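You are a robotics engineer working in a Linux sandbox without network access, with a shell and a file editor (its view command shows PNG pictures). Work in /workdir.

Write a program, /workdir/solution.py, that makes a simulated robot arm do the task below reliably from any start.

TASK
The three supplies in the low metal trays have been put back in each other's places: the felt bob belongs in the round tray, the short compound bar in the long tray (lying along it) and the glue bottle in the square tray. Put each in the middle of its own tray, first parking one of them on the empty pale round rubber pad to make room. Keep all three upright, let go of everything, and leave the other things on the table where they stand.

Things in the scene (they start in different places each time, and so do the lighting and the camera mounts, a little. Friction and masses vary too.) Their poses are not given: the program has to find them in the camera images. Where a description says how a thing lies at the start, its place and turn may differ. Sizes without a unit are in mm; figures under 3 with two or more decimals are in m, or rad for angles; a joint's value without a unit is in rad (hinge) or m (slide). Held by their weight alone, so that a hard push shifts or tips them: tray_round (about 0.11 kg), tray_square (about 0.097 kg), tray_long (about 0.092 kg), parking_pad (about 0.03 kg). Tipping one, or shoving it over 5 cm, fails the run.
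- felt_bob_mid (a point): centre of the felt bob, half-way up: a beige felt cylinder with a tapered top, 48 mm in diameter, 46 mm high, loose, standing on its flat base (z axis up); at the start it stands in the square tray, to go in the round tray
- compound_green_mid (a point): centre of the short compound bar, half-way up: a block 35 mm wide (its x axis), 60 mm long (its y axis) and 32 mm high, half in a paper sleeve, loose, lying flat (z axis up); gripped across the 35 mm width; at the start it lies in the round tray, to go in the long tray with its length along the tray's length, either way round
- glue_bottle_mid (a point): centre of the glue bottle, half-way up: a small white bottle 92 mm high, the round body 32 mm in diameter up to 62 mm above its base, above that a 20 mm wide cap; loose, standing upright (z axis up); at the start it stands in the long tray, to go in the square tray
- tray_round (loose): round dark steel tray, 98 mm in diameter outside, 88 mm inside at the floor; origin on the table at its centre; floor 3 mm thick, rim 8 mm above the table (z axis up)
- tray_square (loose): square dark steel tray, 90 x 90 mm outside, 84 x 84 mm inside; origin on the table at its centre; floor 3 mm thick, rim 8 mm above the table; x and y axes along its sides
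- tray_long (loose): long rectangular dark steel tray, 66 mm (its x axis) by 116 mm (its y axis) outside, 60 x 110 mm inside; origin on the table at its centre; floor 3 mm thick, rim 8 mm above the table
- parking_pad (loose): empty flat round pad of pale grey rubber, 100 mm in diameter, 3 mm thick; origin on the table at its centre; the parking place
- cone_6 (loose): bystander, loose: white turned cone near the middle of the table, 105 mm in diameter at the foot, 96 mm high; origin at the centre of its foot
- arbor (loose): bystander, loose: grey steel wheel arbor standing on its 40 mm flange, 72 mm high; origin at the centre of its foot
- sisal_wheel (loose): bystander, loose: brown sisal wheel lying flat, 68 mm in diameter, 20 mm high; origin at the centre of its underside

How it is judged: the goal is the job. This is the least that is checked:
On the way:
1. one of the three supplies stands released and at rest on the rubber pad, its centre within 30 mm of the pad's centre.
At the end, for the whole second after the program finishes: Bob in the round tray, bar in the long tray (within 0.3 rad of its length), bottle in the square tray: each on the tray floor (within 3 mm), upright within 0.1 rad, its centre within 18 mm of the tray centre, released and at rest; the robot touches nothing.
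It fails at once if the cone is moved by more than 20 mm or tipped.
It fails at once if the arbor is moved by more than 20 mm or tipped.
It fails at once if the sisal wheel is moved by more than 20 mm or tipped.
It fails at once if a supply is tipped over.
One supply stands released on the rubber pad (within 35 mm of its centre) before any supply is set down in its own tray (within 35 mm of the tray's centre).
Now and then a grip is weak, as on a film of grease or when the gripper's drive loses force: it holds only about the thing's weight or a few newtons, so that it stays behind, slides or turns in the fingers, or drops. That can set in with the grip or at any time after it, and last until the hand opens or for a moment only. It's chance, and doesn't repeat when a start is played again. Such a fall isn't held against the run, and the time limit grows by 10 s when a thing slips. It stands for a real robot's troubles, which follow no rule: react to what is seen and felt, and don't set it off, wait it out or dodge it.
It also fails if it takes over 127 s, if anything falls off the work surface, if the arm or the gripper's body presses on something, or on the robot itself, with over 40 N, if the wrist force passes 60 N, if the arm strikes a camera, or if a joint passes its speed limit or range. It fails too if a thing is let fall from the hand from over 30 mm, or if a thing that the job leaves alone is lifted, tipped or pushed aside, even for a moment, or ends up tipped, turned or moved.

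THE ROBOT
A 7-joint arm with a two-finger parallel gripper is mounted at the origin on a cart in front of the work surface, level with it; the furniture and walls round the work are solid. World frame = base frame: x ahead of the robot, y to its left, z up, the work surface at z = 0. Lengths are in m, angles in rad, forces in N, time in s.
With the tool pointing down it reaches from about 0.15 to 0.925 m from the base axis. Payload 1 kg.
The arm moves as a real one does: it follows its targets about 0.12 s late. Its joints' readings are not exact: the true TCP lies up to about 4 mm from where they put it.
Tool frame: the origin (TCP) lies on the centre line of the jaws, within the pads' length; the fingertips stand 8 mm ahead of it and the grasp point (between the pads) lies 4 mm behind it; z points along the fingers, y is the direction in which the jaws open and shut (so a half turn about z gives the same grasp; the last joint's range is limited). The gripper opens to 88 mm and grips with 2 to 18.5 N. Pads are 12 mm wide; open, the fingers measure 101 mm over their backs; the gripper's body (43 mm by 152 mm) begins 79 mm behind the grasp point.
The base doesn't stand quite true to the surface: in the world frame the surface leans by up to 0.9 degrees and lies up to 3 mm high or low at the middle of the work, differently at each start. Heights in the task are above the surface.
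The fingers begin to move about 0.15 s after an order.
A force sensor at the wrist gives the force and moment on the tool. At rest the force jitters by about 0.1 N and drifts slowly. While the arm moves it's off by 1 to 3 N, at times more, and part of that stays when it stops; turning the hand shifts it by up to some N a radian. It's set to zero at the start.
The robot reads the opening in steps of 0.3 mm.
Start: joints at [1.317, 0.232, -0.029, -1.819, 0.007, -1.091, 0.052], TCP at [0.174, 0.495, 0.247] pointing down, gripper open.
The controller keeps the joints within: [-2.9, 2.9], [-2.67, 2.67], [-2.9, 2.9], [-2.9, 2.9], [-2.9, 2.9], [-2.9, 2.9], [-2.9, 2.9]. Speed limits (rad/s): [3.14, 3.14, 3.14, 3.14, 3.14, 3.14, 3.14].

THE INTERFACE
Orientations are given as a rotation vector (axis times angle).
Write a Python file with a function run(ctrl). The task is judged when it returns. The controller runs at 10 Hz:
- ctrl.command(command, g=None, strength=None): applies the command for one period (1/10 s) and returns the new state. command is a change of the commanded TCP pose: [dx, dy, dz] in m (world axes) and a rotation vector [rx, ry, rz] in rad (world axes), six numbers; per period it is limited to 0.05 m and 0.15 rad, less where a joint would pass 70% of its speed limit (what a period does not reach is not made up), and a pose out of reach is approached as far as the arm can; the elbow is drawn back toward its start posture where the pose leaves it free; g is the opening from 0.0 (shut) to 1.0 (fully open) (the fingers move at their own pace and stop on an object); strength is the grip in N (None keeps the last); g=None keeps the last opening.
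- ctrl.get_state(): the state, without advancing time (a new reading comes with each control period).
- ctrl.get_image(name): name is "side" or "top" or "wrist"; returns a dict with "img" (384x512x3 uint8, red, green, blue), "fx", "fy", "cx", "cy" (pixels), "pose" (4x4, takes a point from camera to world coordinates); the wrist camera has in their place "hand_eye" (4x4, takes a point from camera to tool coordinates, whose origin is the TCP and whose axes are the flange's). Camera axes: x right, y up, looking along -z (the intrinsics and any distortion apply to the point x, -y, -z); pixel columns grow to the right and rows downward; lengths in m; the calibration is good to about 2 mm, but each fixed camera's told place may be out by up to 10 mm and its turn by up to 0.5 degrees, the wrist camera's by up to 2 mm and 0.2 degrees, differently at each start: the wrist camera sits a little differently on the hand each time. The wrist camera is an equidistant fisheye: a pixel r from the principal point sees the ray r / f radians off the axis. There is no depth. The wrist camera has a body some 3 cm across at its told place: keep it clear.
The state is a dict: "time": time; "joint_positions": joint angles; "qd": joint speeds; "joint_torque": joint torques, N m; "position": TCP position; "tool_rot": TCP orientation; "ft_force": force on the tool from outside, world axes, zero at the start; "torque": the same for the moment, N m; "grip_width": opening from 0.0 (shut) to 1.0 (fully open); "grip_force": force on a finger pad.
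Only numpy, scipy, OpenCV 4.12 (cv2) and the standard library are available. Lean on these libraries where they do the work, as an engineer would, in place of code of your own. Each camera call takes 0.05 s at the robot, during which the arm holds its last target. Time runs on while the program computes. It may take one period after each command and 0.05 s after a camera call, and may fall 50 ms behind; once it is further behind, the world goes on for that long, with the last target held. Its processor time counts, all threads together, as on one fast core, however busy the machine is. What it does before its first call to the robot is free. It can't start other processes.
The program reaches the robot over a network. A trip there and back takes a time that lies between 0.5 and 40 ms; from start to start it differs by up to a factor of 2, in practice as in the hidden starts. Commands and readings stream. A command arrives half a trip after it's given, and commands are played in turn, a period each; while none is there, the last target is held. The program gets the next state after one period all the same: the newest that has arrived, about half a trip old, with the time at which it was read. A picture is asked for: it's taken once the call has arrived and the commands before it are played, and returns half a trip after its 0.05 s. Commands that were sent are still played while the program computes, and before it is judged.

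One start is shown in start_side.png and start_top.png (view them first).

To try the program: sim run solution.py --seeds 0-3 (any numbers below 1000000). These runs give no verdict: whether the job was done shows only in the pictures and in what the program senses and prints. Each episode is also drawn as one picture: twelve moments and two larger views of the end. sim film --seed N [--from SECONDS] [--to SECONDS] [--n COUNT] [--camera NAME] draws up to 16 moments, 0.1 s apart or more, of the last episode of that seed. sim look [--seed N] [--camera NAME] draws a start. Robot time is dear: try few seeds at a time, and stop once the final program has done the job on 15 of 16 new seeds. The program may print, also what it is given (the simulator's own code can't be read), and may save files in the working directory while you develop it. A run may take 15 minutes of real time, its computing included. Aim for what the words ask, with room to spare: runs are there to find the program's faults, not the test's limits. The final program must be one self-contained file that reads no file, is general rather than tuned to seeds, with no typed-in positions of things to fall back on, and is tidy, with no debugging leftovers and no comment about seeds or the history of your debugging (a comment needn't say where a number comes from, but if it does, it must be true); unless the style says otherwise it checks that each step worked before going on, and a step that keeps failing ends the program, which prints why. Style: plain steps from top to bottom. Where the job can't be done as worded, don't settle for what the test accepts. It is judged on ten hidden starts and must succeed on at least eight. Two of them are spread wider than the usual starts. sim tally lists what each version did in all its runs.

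View /workdir/start_side.png

View /workdir/start_top.png

```bash
cd /workdir; ls -la; sim --help; sim run --help; sim look --help; sim film --help; nproc; python3 -V
```

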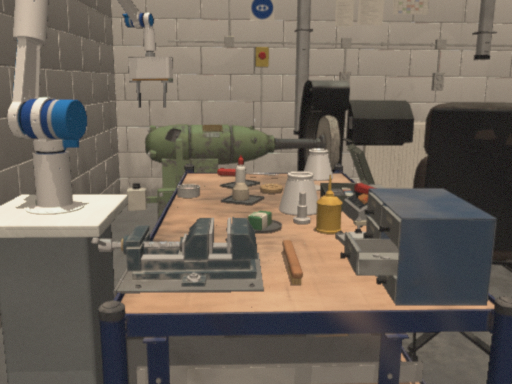

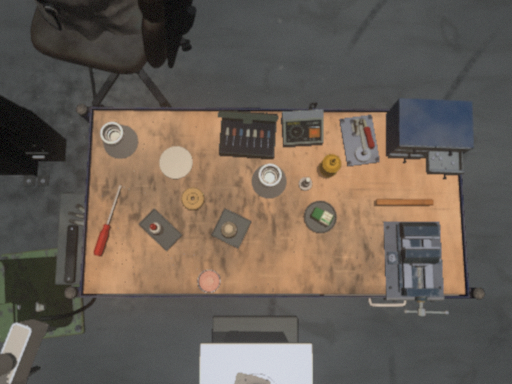

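```text
total 584
drwxr-xr-x  3 agent agent   4096 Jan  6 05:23 .
drwxr-xr-x 23 root  root    4096 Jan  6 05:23 ..
drwxr-xr-x  2 agent agent   4096 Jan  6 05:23 pics
-rw-r--r--  1 agent agent 292759 Jan  1  1970 start_side.png
-rw-r--r--  1 agent agent 287439 Jan  1  1970 start_top.png
usage: sim [-h] {run,look,film,tally} ...

positional arguments:
  {run,look,film,tally}

options:
  -h, --help            show this help message and exit
usage: sim run [-h] [--seeds SEEDS] [--film] program

positional arguments:
  program

options:
  -h, --help     show this help message and exit
  --seeds SEEDS
  --film
usage: sim look [-h] [--seed SEED] [--camera CAMERA]

options:
  -h, --help       show this help message and exit
  --seed SEED
  --camera CAMERA
usage: sim film [-h] [--seed SEED] [--from START] [--to STOP] [--n N]
                [--camera CAMERA]

options:
  -h, --help       show this help message and exit
  --seed SEED
  --from START
  --to STOP
  --n N
  --camera CAMERA
4
Python 3.13.15
```

```bash
cd /workdir; for s in 0 1 2 3 4 5; do sim look --seed $s --camera top; done; sim look --seed 0 --camera wrist; sim look --seed 0; ls pics; sim tally; python3 -c "import matplotlib; print(matplotlib.__version__)"; python3 -c "import PIL, scipy; print(scipy.__version__)"
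```

```text
picture: /workdir/pics/look_1.png
picture: /workdir/pics/look_2.png
picture: /workdir/pics/look_3.png
picture: /workdir/pics/look_4.png
picture: /workdir/pics/look_5.png
picture: /workdir/pics/look_6.png
picture: /workdir/pics/look_7.png
picture: /workdir/pics/look_8.png
look_1.png
look_2.png
look_3.png
look_4.png
look_5.png
look_6.png
look_7.png
look_8.png
no runs yet
1.16.1
Traceback (most recent call last):
  File "<string>", line 1, in <module>
    import matplotlib; print(matplotlib.__version__)
    ^^^^^^^^^^^^^^^^^
ModuleNotFoundError: No module named 'matplotlib'
```

```bash
cd /workdir; python3 -c "
import cv2,numpy as np
ims=[cv2.imread(f'pics/look_{i}.png') for i in range(1,9)]
print([i.shape for i in ims])
c=[cv2.resize(i[80:320,60:490],None,fx=2,fy=2,interpolation=cv2.INTER_CUBIC) for i in ims[:6]]
cv2.imwrite('m.png',np.vstack([np.hstack(c[k:k+2]) for k in (0,2,4)]))
"
```

View /workdir/m.png

View /workdir/pics/look_7.png

```text
[(384, 512, 3), (384, 512, 3), (384, 512, 3), (384, 512, 3), (384, 512, 3), (384, 512, 3), (384, 512, 3), (384, 512, 3)]
```

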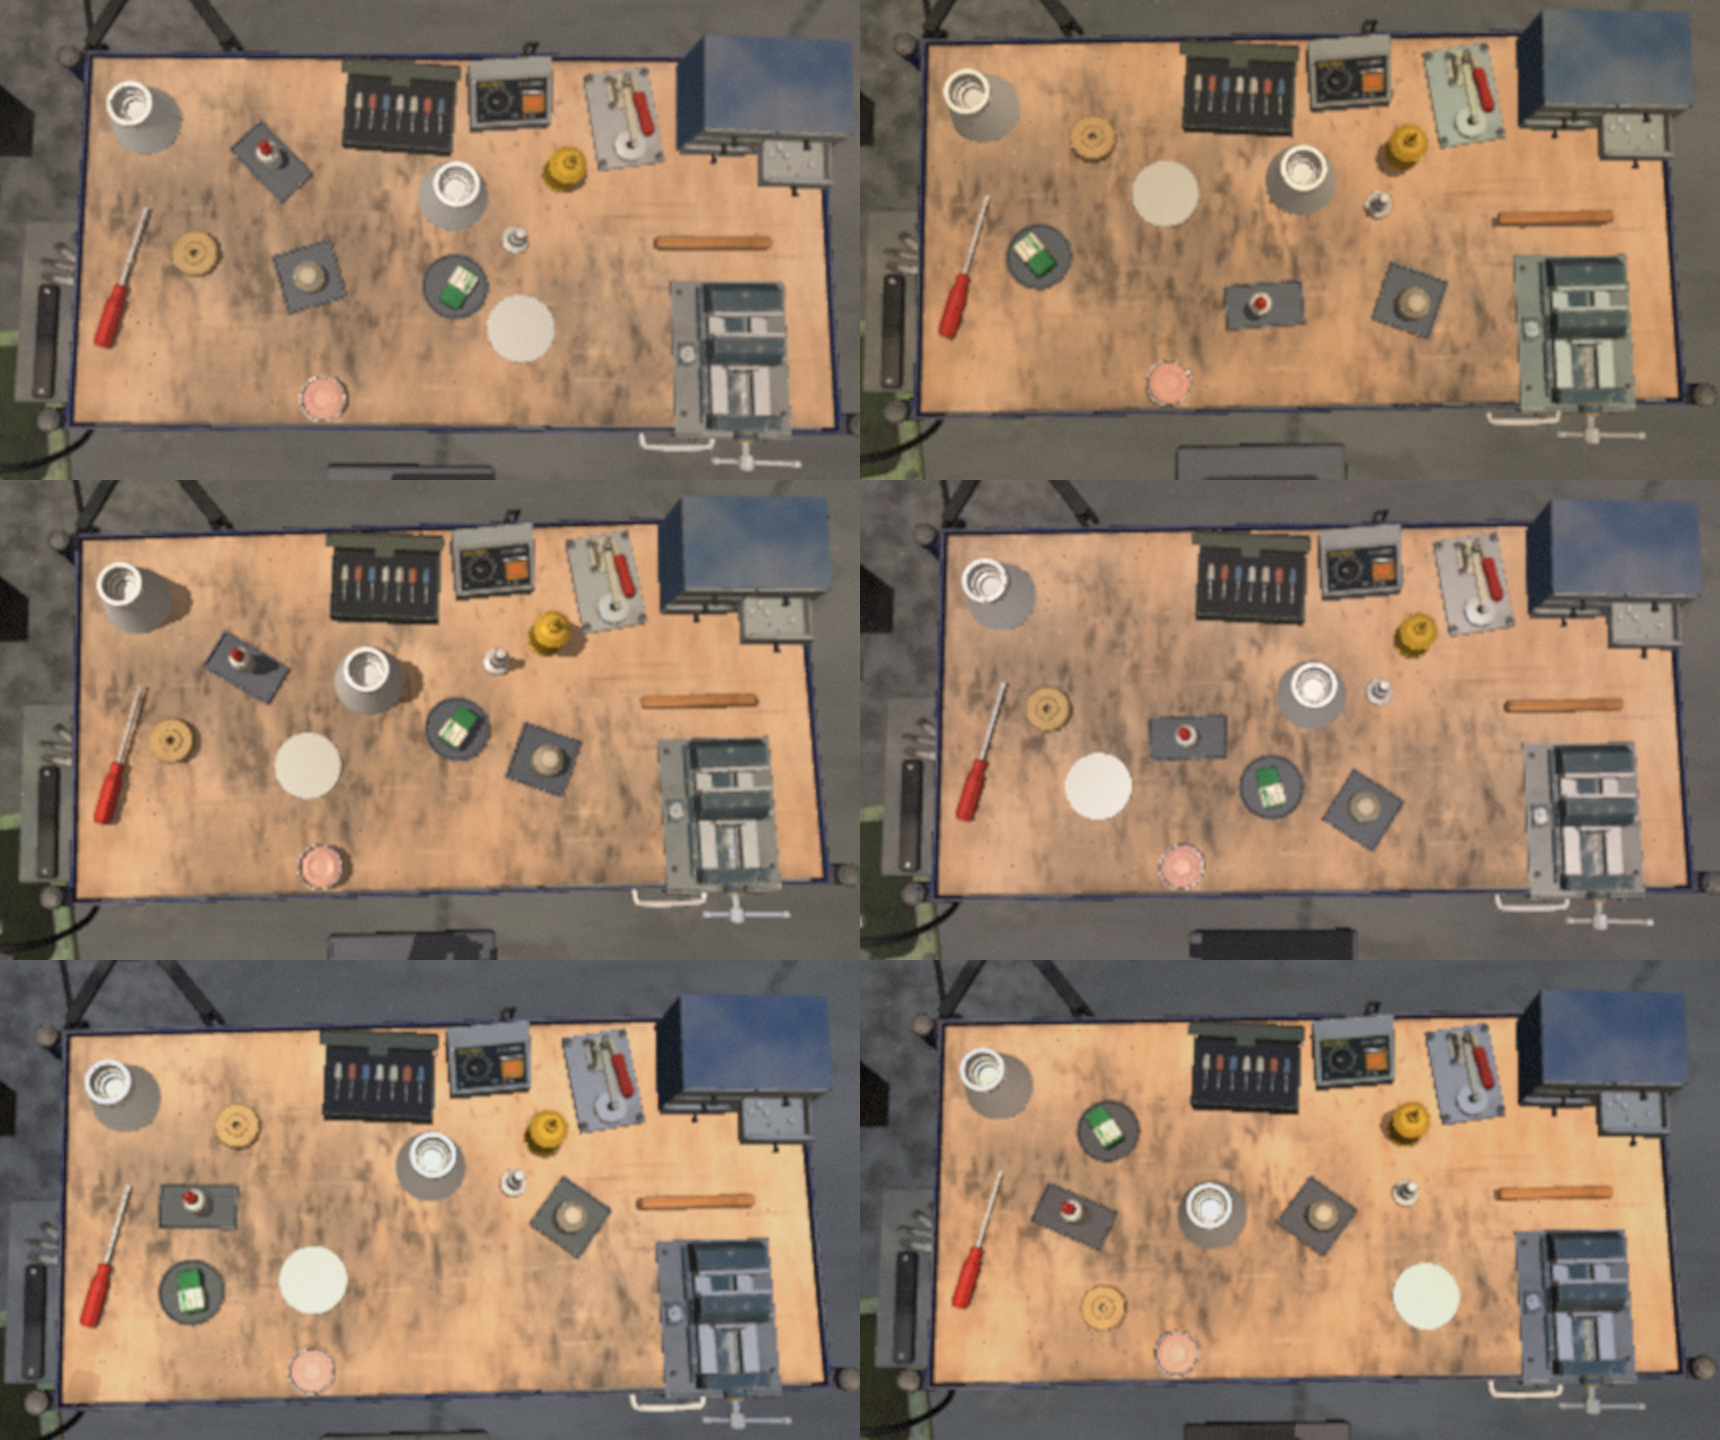

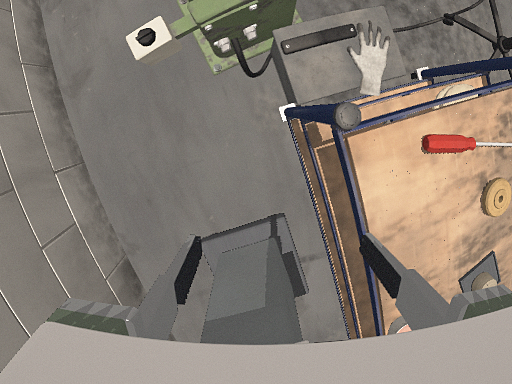

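```bash
cd /workdir; mkdir -p d; cat > probe.py <<'E'
import numpy as np, pickle, cv2
from scipy.spatial.transform import Rotation as R
np.set_printoptions(precision=4,suppress=True)
def run(ctrl):
    s=ctrl.get_state(); print(s)
    out={}
    for n in ('top','side','wrist'):
        im=ctrl.get_image(n); out[n]=im
        print(n,{k:v for k,v in im.items() if k!='img'})
    pickle.dump(out,open('d/p0.pkl','wb'))
E
sim run probe.py --seeds 0
```

```text
seed 0: ran (1.45 s)
  peaks (forces smoothed over 0.04 s; joint_speed as a share of its limit): {'wrist_N': 0.01, 'joint_speed': 0.0}
  printed:
    {'time': 0.0, 'joint_positions': array([ 1.3165,  0.2315, -0.0286, -1.8203,  0.0076, -1.0907,  0.0521]), 'qd': array([-0.0012, -0.0007, -0.0009, -0.0001,  0.001 ,  0.0022,  0.    ]), 'joint_torque': array([ -0.0421, -13.3005,  -0.3846,   5.7917,  -0.2265,   0.0094,
             0.0277]), 'position': array([0.1738, 0.495 , 0.2461]), 'tool_rot': array([ 2.5629,  1.8162, -0.0012]), 'ft_force': array([0., 0., 0.]), 'torque': array([-0.0033, -0.0021, -0.005 ]), 'grip_force': 0.0, 'grip_width': 1.0014185201997277}
    top {'fx': 462.0394873718155, 'fy': 462.0394873718155, 'cx': 259.1199610352032, 'cy': 204.03776491620073, 'pose': array([[-0.0002,  0.9911, -0.1328,  0.3675],
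           [-1.    , -0.0011, -0.0065,  0.0176],
           [-0.0066,  0.1328,  0.9911,  1.3682],
           [ 0.    ,  0.    ,  0.    ,  1.    ]])}
    side {'fx': 503.6887325165043, 'fy': 503.6887325165043, 'cx': 258.74780303118587, 'cy': 188.2087950790302, 'pose': array([[ 0.998 ,  0.0357, -0.0517,  0.4548],
           [-0.0571,  0.1731, -0.9833, -1.2862],
           [-0.0262,  0.9843,  0.1747,  0.296 ],
           [ 0.    ,  0.    ,  0.    ,  1.    ]])}
    wrist {'fx': 297.3186396354542, 'fy': 297.3186396354542, 'cx': 256.13831471492153, 'cy': 190.68359949370287, 'hand_eye': array([[ 0.0004,  0.9659,  0.2589,  0.0692],
           [ 1.    , -0.0004, -0.0001, -0.0136],
           [-0.    ,  0.2589, -0.9659, -0.1397],
           [ 0.    ,  0.    ,  0.    ,  1.    ]])}
1 run
```

```bash
cd /workdir; for s in $(seq 6 45); do sim look --seed $s --camera top >/dev/null; done; ls pics | wc -l
python3 - <<'E'
import pickle,cv2,numpy as np
o=pickle.load(open('d/p0.pkl','rb'))
im=o['top'];P=im['pose']
xs=np.arange(0.9,0.15,-0.001);ys=np.arange(0.65,-0.7,-0.001)
X,Y=np.meshgrid(xs,ys,indexing='ij')
p=(np.stack([X,Y,0*X],-1)-P[:3,3])@P[:3,:3]
u=im['cx']+im['fx']*p[...,0]/-p[...,2];v=im['cy']-im['fy']*p[...,1]/-p[...,2]
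r=cv2.remap(im['img'][...,::-1],u.astype('f4'),v.astype('f4'),cv2.INTER_CUBIC)
for x in np.arange(.2,.9,.1): cv2.line(r,(0,int((.9-x)*1000)),(1350,int((.9-x)*1000)),(255,255,0));cv2.putText(r,f'{x:.1f}',(0,int((.9-x)*1000)),0,.5,(255,255,255))
for y in np.arange(-.6,.65,.1): cv2.line(r,(int((.65-y)*1000),0),(int((.65-y)*1000),750),(255,255,0));cv2.putText(r,f'{y:.1f}',(int((.65-y)*1000),15),0,.5,(255,255,255))
cv2.imwrite('m.png',r)
E
```

View /workdir/m.png

```text
48
```

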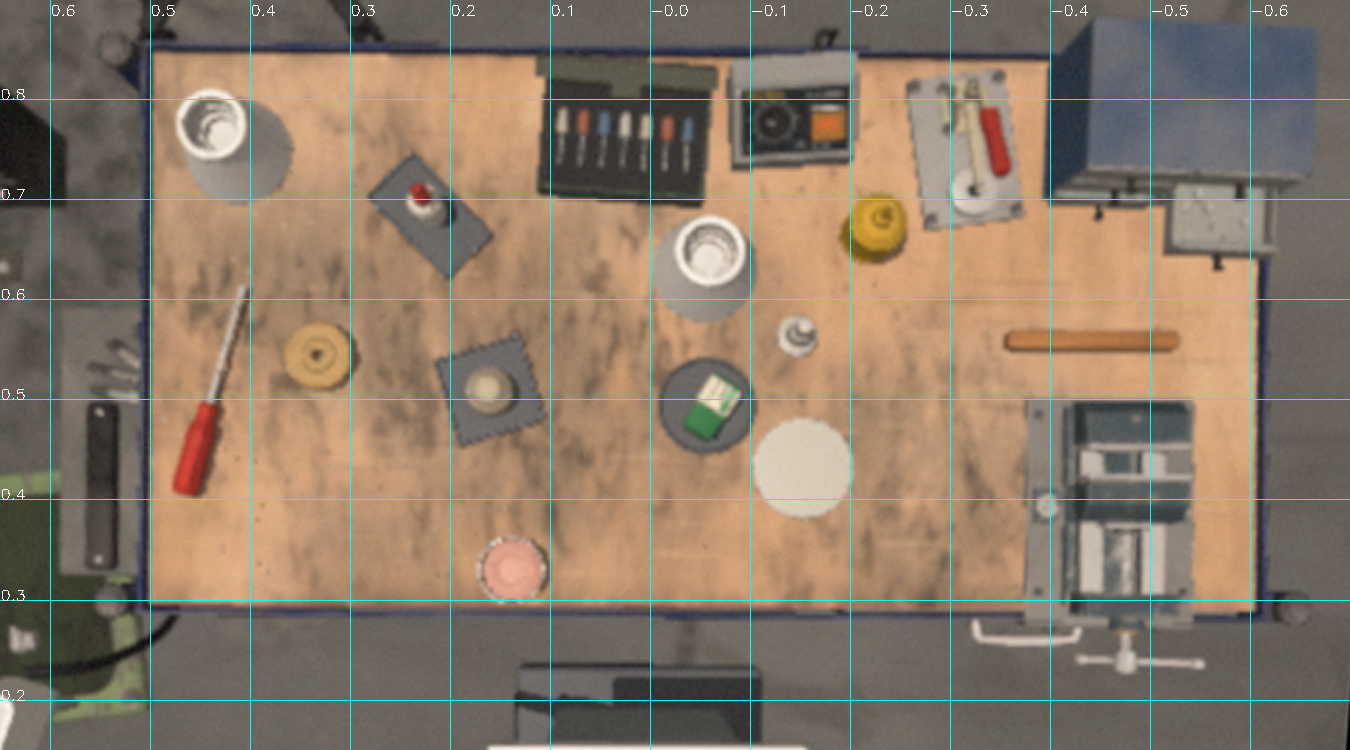

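```bash
cd /workdir; mkdir -p tops; for i in $(seq 1 6); do cp pics/look_$i.png tops/$((i-1)).png; done; for i in $(seq 9 48); do cp pics/look_$i.png tops/$((i-3)).png; done
python3 -c "
import cv2,numpy as np
c=[cv2.imread(f'tops/{i}.png')[90:310,70:470] for i in range(6,46)]
cv2.imwrite('m.png',np.vstack([np.hstack(c[k:k+5]) for k in range(0,40,5)]))
"
cat > probe.py <<'E'
import numpy as np, pickle, cv2
from scipy.spatial.transform import Rotation as R
np.set_printoptions(precision=4,suppress=True,linewidth=200)
def down(y): return R.from_euler('z',y)*R.from_euler('x',np.pi)
def run(ctrl):
    s=ctrl.get_state()
    c={'p':np.array(s['position']),'r':R.from_rotvec(s['tool_rot'])}
    log=[];shots=[]
    def go(p,yaw,v=0.25,hold=5):
        p=np.array(p);p0=c['p'].copy();r0=c['r'];dr=(down(yaw)*r0.inv()).as_rotvec()
        n=int(np.ceil(max(np.linalg.norm(p-p0)/v*1.5,np.linalg.norm(dr)/1.0*1.5,0.3)*10))
        for i in range(1,n+hold+1):
            t=min(i/n,1);t=t*t*(3-2*t)
            q=p0+(p-p0)*t;r=R.from_rotvec(dr*t)*r0
            s=ctrl.command(np.r_[q-c['p'],(r*c['r'].inv()).as_rotvec()]);c['p']=q;c['r']=r
            log.append((s,q))
            if i>=n: print(i-n,s['position']-q,(R.from_rotvec(s['tool_rot'])*r.inv()).as_rotvec(),s['ft_force'])
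        print(s['joint_positions'])
    def shot():
        im=ctrl.get_image('wrist');shots.append((im,ctrl.get_state()))
    for (x,y) in [(0.685,0.22),(0.51,0.16),(0.495,-0.057),(0.43,-0.153)]:
        a=np.arctan2(y,x)
        go([x-0.03*np.cos(a),y-0.03*np.sin(a),0.2],a);shot()
        go([x,y,0.125],a);shot()
    shots.append((ctrl.get_image('top'),None));shots.append((ctrl.get_image('side'),None))
    pickle.dump((shots,log),open('d/p1.pkl','wb'))
E
sim run probe.py --seeds 0
python3 -c "
import cv2,numpy as np,pickle
s,l=pickle.load(open('d/p1.pkl','rb'))
c=[i[0]['img'][...,::-1] for i in s]
cv2.imwrite('m2.png',np.vstack([np.hstack(c[0:8:2]),np.hstack(c[1:8:2]),np.hstack(c[8:]*2)]))
"
```

View /workdir/m.png

View /workdir/m2.png

```text
seed 0: ran (14.91 s)
  peaks (forces smoothed over 0.04 s; joint_speed as a share of its limit): {'wrist_N': 0.61, 'joint_speed': 0.17}
  printed:
    0 [-0.002   0.0016  0.0005] [ 0.     -0.0008  0.0042] [ 0.7196 -0.8942  0.1618]
    1 [-0.0004  0.0007  0.0003] [ 0.0001 -0.0007  0.0011] [ 0.9109 -0.4194 -0.066 ]
    2 [ 0.0001  0.0007 -0.0002] [-0.0002 -0.0001  0.0005] [ 0.5502 -0.4642 -0.2678]
    3 [ 0.0005  0.0009 -0.0004] [-0.0002  0.0001  0.0006] [ 0.7048 -0.5996 -0.1171]
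    4 [0.0006 0.0009 0.0001] [-0.0001 -0.0003  0.0006] [ 0.8551 -0.6264 -0.0867]
    5 [0.0004 0.0007 0.0003] [-0.     -0.0006  0.0004] [ 0.8447 -0.8124 -0.2734]
    [ 0.4368  0.5743 -0.1233 -1.433   0.0734 -1.1383 -0.0088]
    0 [-0.0054 -0.0014  0.0106] [-0.0011  0.0029  0.0001] [ 1.4372 -0.0957 -1.0895]
    1 [-0.0018 -0.0003  0.001 ] [-0.0013  0.0033 -0.0001] [ 1.4035 -0.0928 -0.7019]
    2 [-0.0003  0.     -0.0002] [-0.0006  0.001  -0.0002] [ 1.0373 -0.5588  0.0432]
    3 [ 0.0003  0.0002 -0.0005] [-0.0004  0.0002 -0.0001] [ 0.7518 -0.873   0.1207]
    4 [0.0007 0.0006 0.    ] [ 0.0001 -0.001   0.0001] [ 0.874  -0.9025 -0.1784]
    5 [0.0011 0.0008 0.0008] [ 0.0005 -0.0023  0.0002] [ 0.9679 -0.4812 -0.0684]
    [ 0.3871  0.6807 -0.052  -1.4213  0.0377 -1.0382  0.0167]
    0 [ 0.0055  0.0022 -0.0009] [ 0.0012 -0.002   0.0003] [ 0.5475 -0.7731 -0.2962]
    1 [0.0016 0.0009 0.0004] [ 0.0009 -0.0018  0.0001] [ 0.4537 -0.6083 -0.0532]
    2 [0.0007 0.0004 0.0004] [ 0.0002 -0.0013 -0.0003] [ 0.8598 -0.7508 -0.    ]
    3 [0.0005 0.0002 0.0002] [-0.0004 -0.0009 -0.0005] [ 1.0674 -0.5433  0.0698]
    4 [0.0003 0.0002 0.0001] [-0.0006 -0.0007 -0.0003] [ 0.8562 -0.5584  0.0812]
    5 [0.0002 0.0005 0.0002] [-0.0003 -0.0008  0.0002] [ 0.6982 -0.6471  0.2393]
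    [ 0.4341  0.2516 -0.0794 -1.9133  0.0232 -0.977   0.0401]
    0 [-0.005  -0.0014  0.0124] [-0.001   0.0008 -0.0002] [ 0.7305  0.2858 -0.324 ]
    1 [-0.002  -0.0005  0.0023] [-0.0015  0.0026 -0.0003] [ 1.3611 -0.4042 -0.4537]
    2 [-0.0009 -0.0001  0.0003] [-0.0007  0.0013 -0.0003] [ 0.8432 -0.713  -0.0881]
    3 [-0.0005  0.0001  0.0002] [ 0.      0.0002 -0.0001] [ 0.8198 -0.4812 -0.0923]
    4 [-0.0004  0.0002  0.0002] [ 0.     -0.0001  0.0002] [ 0.9824 -0.569  -0.0463]
    5 [-0.0003  0.0003  0.0002] [-0.     -0.0001  0.0002] [ 0.9816 -0.4818 -0.0395]
    [ 0.4054  0.3909 -0.053  -1.9185  0.0272 -0.8327  0.0339]
    0 [ 0.0007  0.0056 -0.0019] [0.0002 0.0002 0.0095] [ 0.4474 -1.464   0.611 ]
    1 [-0.      0.0009 -0.0003] [-0.0002 -0.0003  0.0007] [ 0.7871 -1.208   0.0249]
    2 [-0.0002 -0.0006  0.0002] [-0.0005 -0.0005 -0.0017] [ 1.1901 -1.351   0.2161]
    3 [ 0.0003 -0.      0.0005] [-0.0004 -0.001  -0.0006] [ 1.0323 -1.2465  0.0031]
    4 [0.0008 0.0003 0.0007] [-0.0003 -0.0017  0.0001] [ 1.0121 -1.1412 -0.0726]
    5 [0.001  0.0004 0.0009] [-0.0003 -0.0022  0.0003] [ 0.9763 -1.1443 -0.0343]
    [ 0.12    0.2063 -0.1893 -1.9771  0.0468 -0.9602  0.0222]
    0 [-0.0049  0.001   0.0127] [-0.0006  0.0005 -0.    ] [ 1.336  -0.9911 -0.9319]
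    1 [-0.0015  0.0005  0.0028] [-0.0005  0.0018 -0.0001] [ 1.292  -1.2156 -0.2322]
    2 [-0.0002  0.0004  0.0008] [ 0.0001 -0.     -0.0002] [ 1.4024 -1.4668  0.1565]
    3 [0.0003 0.0004 0.0006] [-0.0001 -0.001   0.0001] [ 0.9261 -1.3895  0.205 ]
    4 [0.0002 0.0004 0.0002] [-0.0002 -0.0005  0.0002] [ 1.0206 -1.2607  0.157 ]
    5 [0.0001 0.0004 0.    ] [-0.0002 -0.0001  0.0002] [ 1.0567 -1.1615 -0.0106]
    [ 0.0568  0.3497 -0.1304 -1.991   0.0616 -0.8046  0.0059]
    0 [ 0.0056  0.005  -0.0033] [-0.0007 -0.0026  0.0126] [ 1.3886 -1.8193  0.698 ]
    1 [ 0.0015  0.0012 -0.0002] [-0.0006 -0.0022  0.0022] [ 0.9291 -1.8631 -0.3788]
    2 [-0.0001 -0.0005  0.0003] [-0.0008 -0.0009 -0.0022] [ 1.0692 -1.6453  0.0028]
    3 [-0.0001 -0.0002  0.0001] [-0.0005 -0.0001 -0.0015] [ 0.9222 -1.5508  0.1318]
    4 [0.0001 0.0002 0.0001] [-0.0004 -0.     -0.0005] [ 0.9385 -1.3752  0.0474]
    5 [0.0001 0.0003 0.0002] [-0.0004 -0.0002 -0.0002] [ 0.7913 -1.2669 -0.064 ]
    [-0.0799  0.1327 -0.2022 -2.0669  0.0324 -0.9447  0.0426]
    0 [-0.0048  0.0021  0.0128] [-0.0004  0.0008 -0.0001] [ 1.3388 -1.7434  0.3547]
    1 [-0.0016  0.0009  0.0029] [-0.0001  0.0021 -0.0002] [ 1.1756 -1.4278 -0.2294]
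    2 [-0.0003  0.0004  0.0009] [-0.0002  0.0002 -0.0003] [ 1.1143 -1.5173  0.1375]
    3 [0.0002 0.0004 0.0007] [-0.0002 -0.0011  0.0001] [ 1.0604 -1.4442  0.0256]
    4 [0.0002 0.0004 0.0004] [-0.0002 -0.0007  0.0002] [ 0.9336 -1.4088  0.0124]
    5 [0.0002 0.0004 0.0001] [-0.0002 -0.0001  0.0002] [ 0.8331 -1.3529  0.1255]
    [-0.1454  0.2872 -0.1476 -2.0841  0.0594 -0.774   0.0121]
seed 0 drawn, picture: /workdir/pics/film_2_0.png
1 run
```

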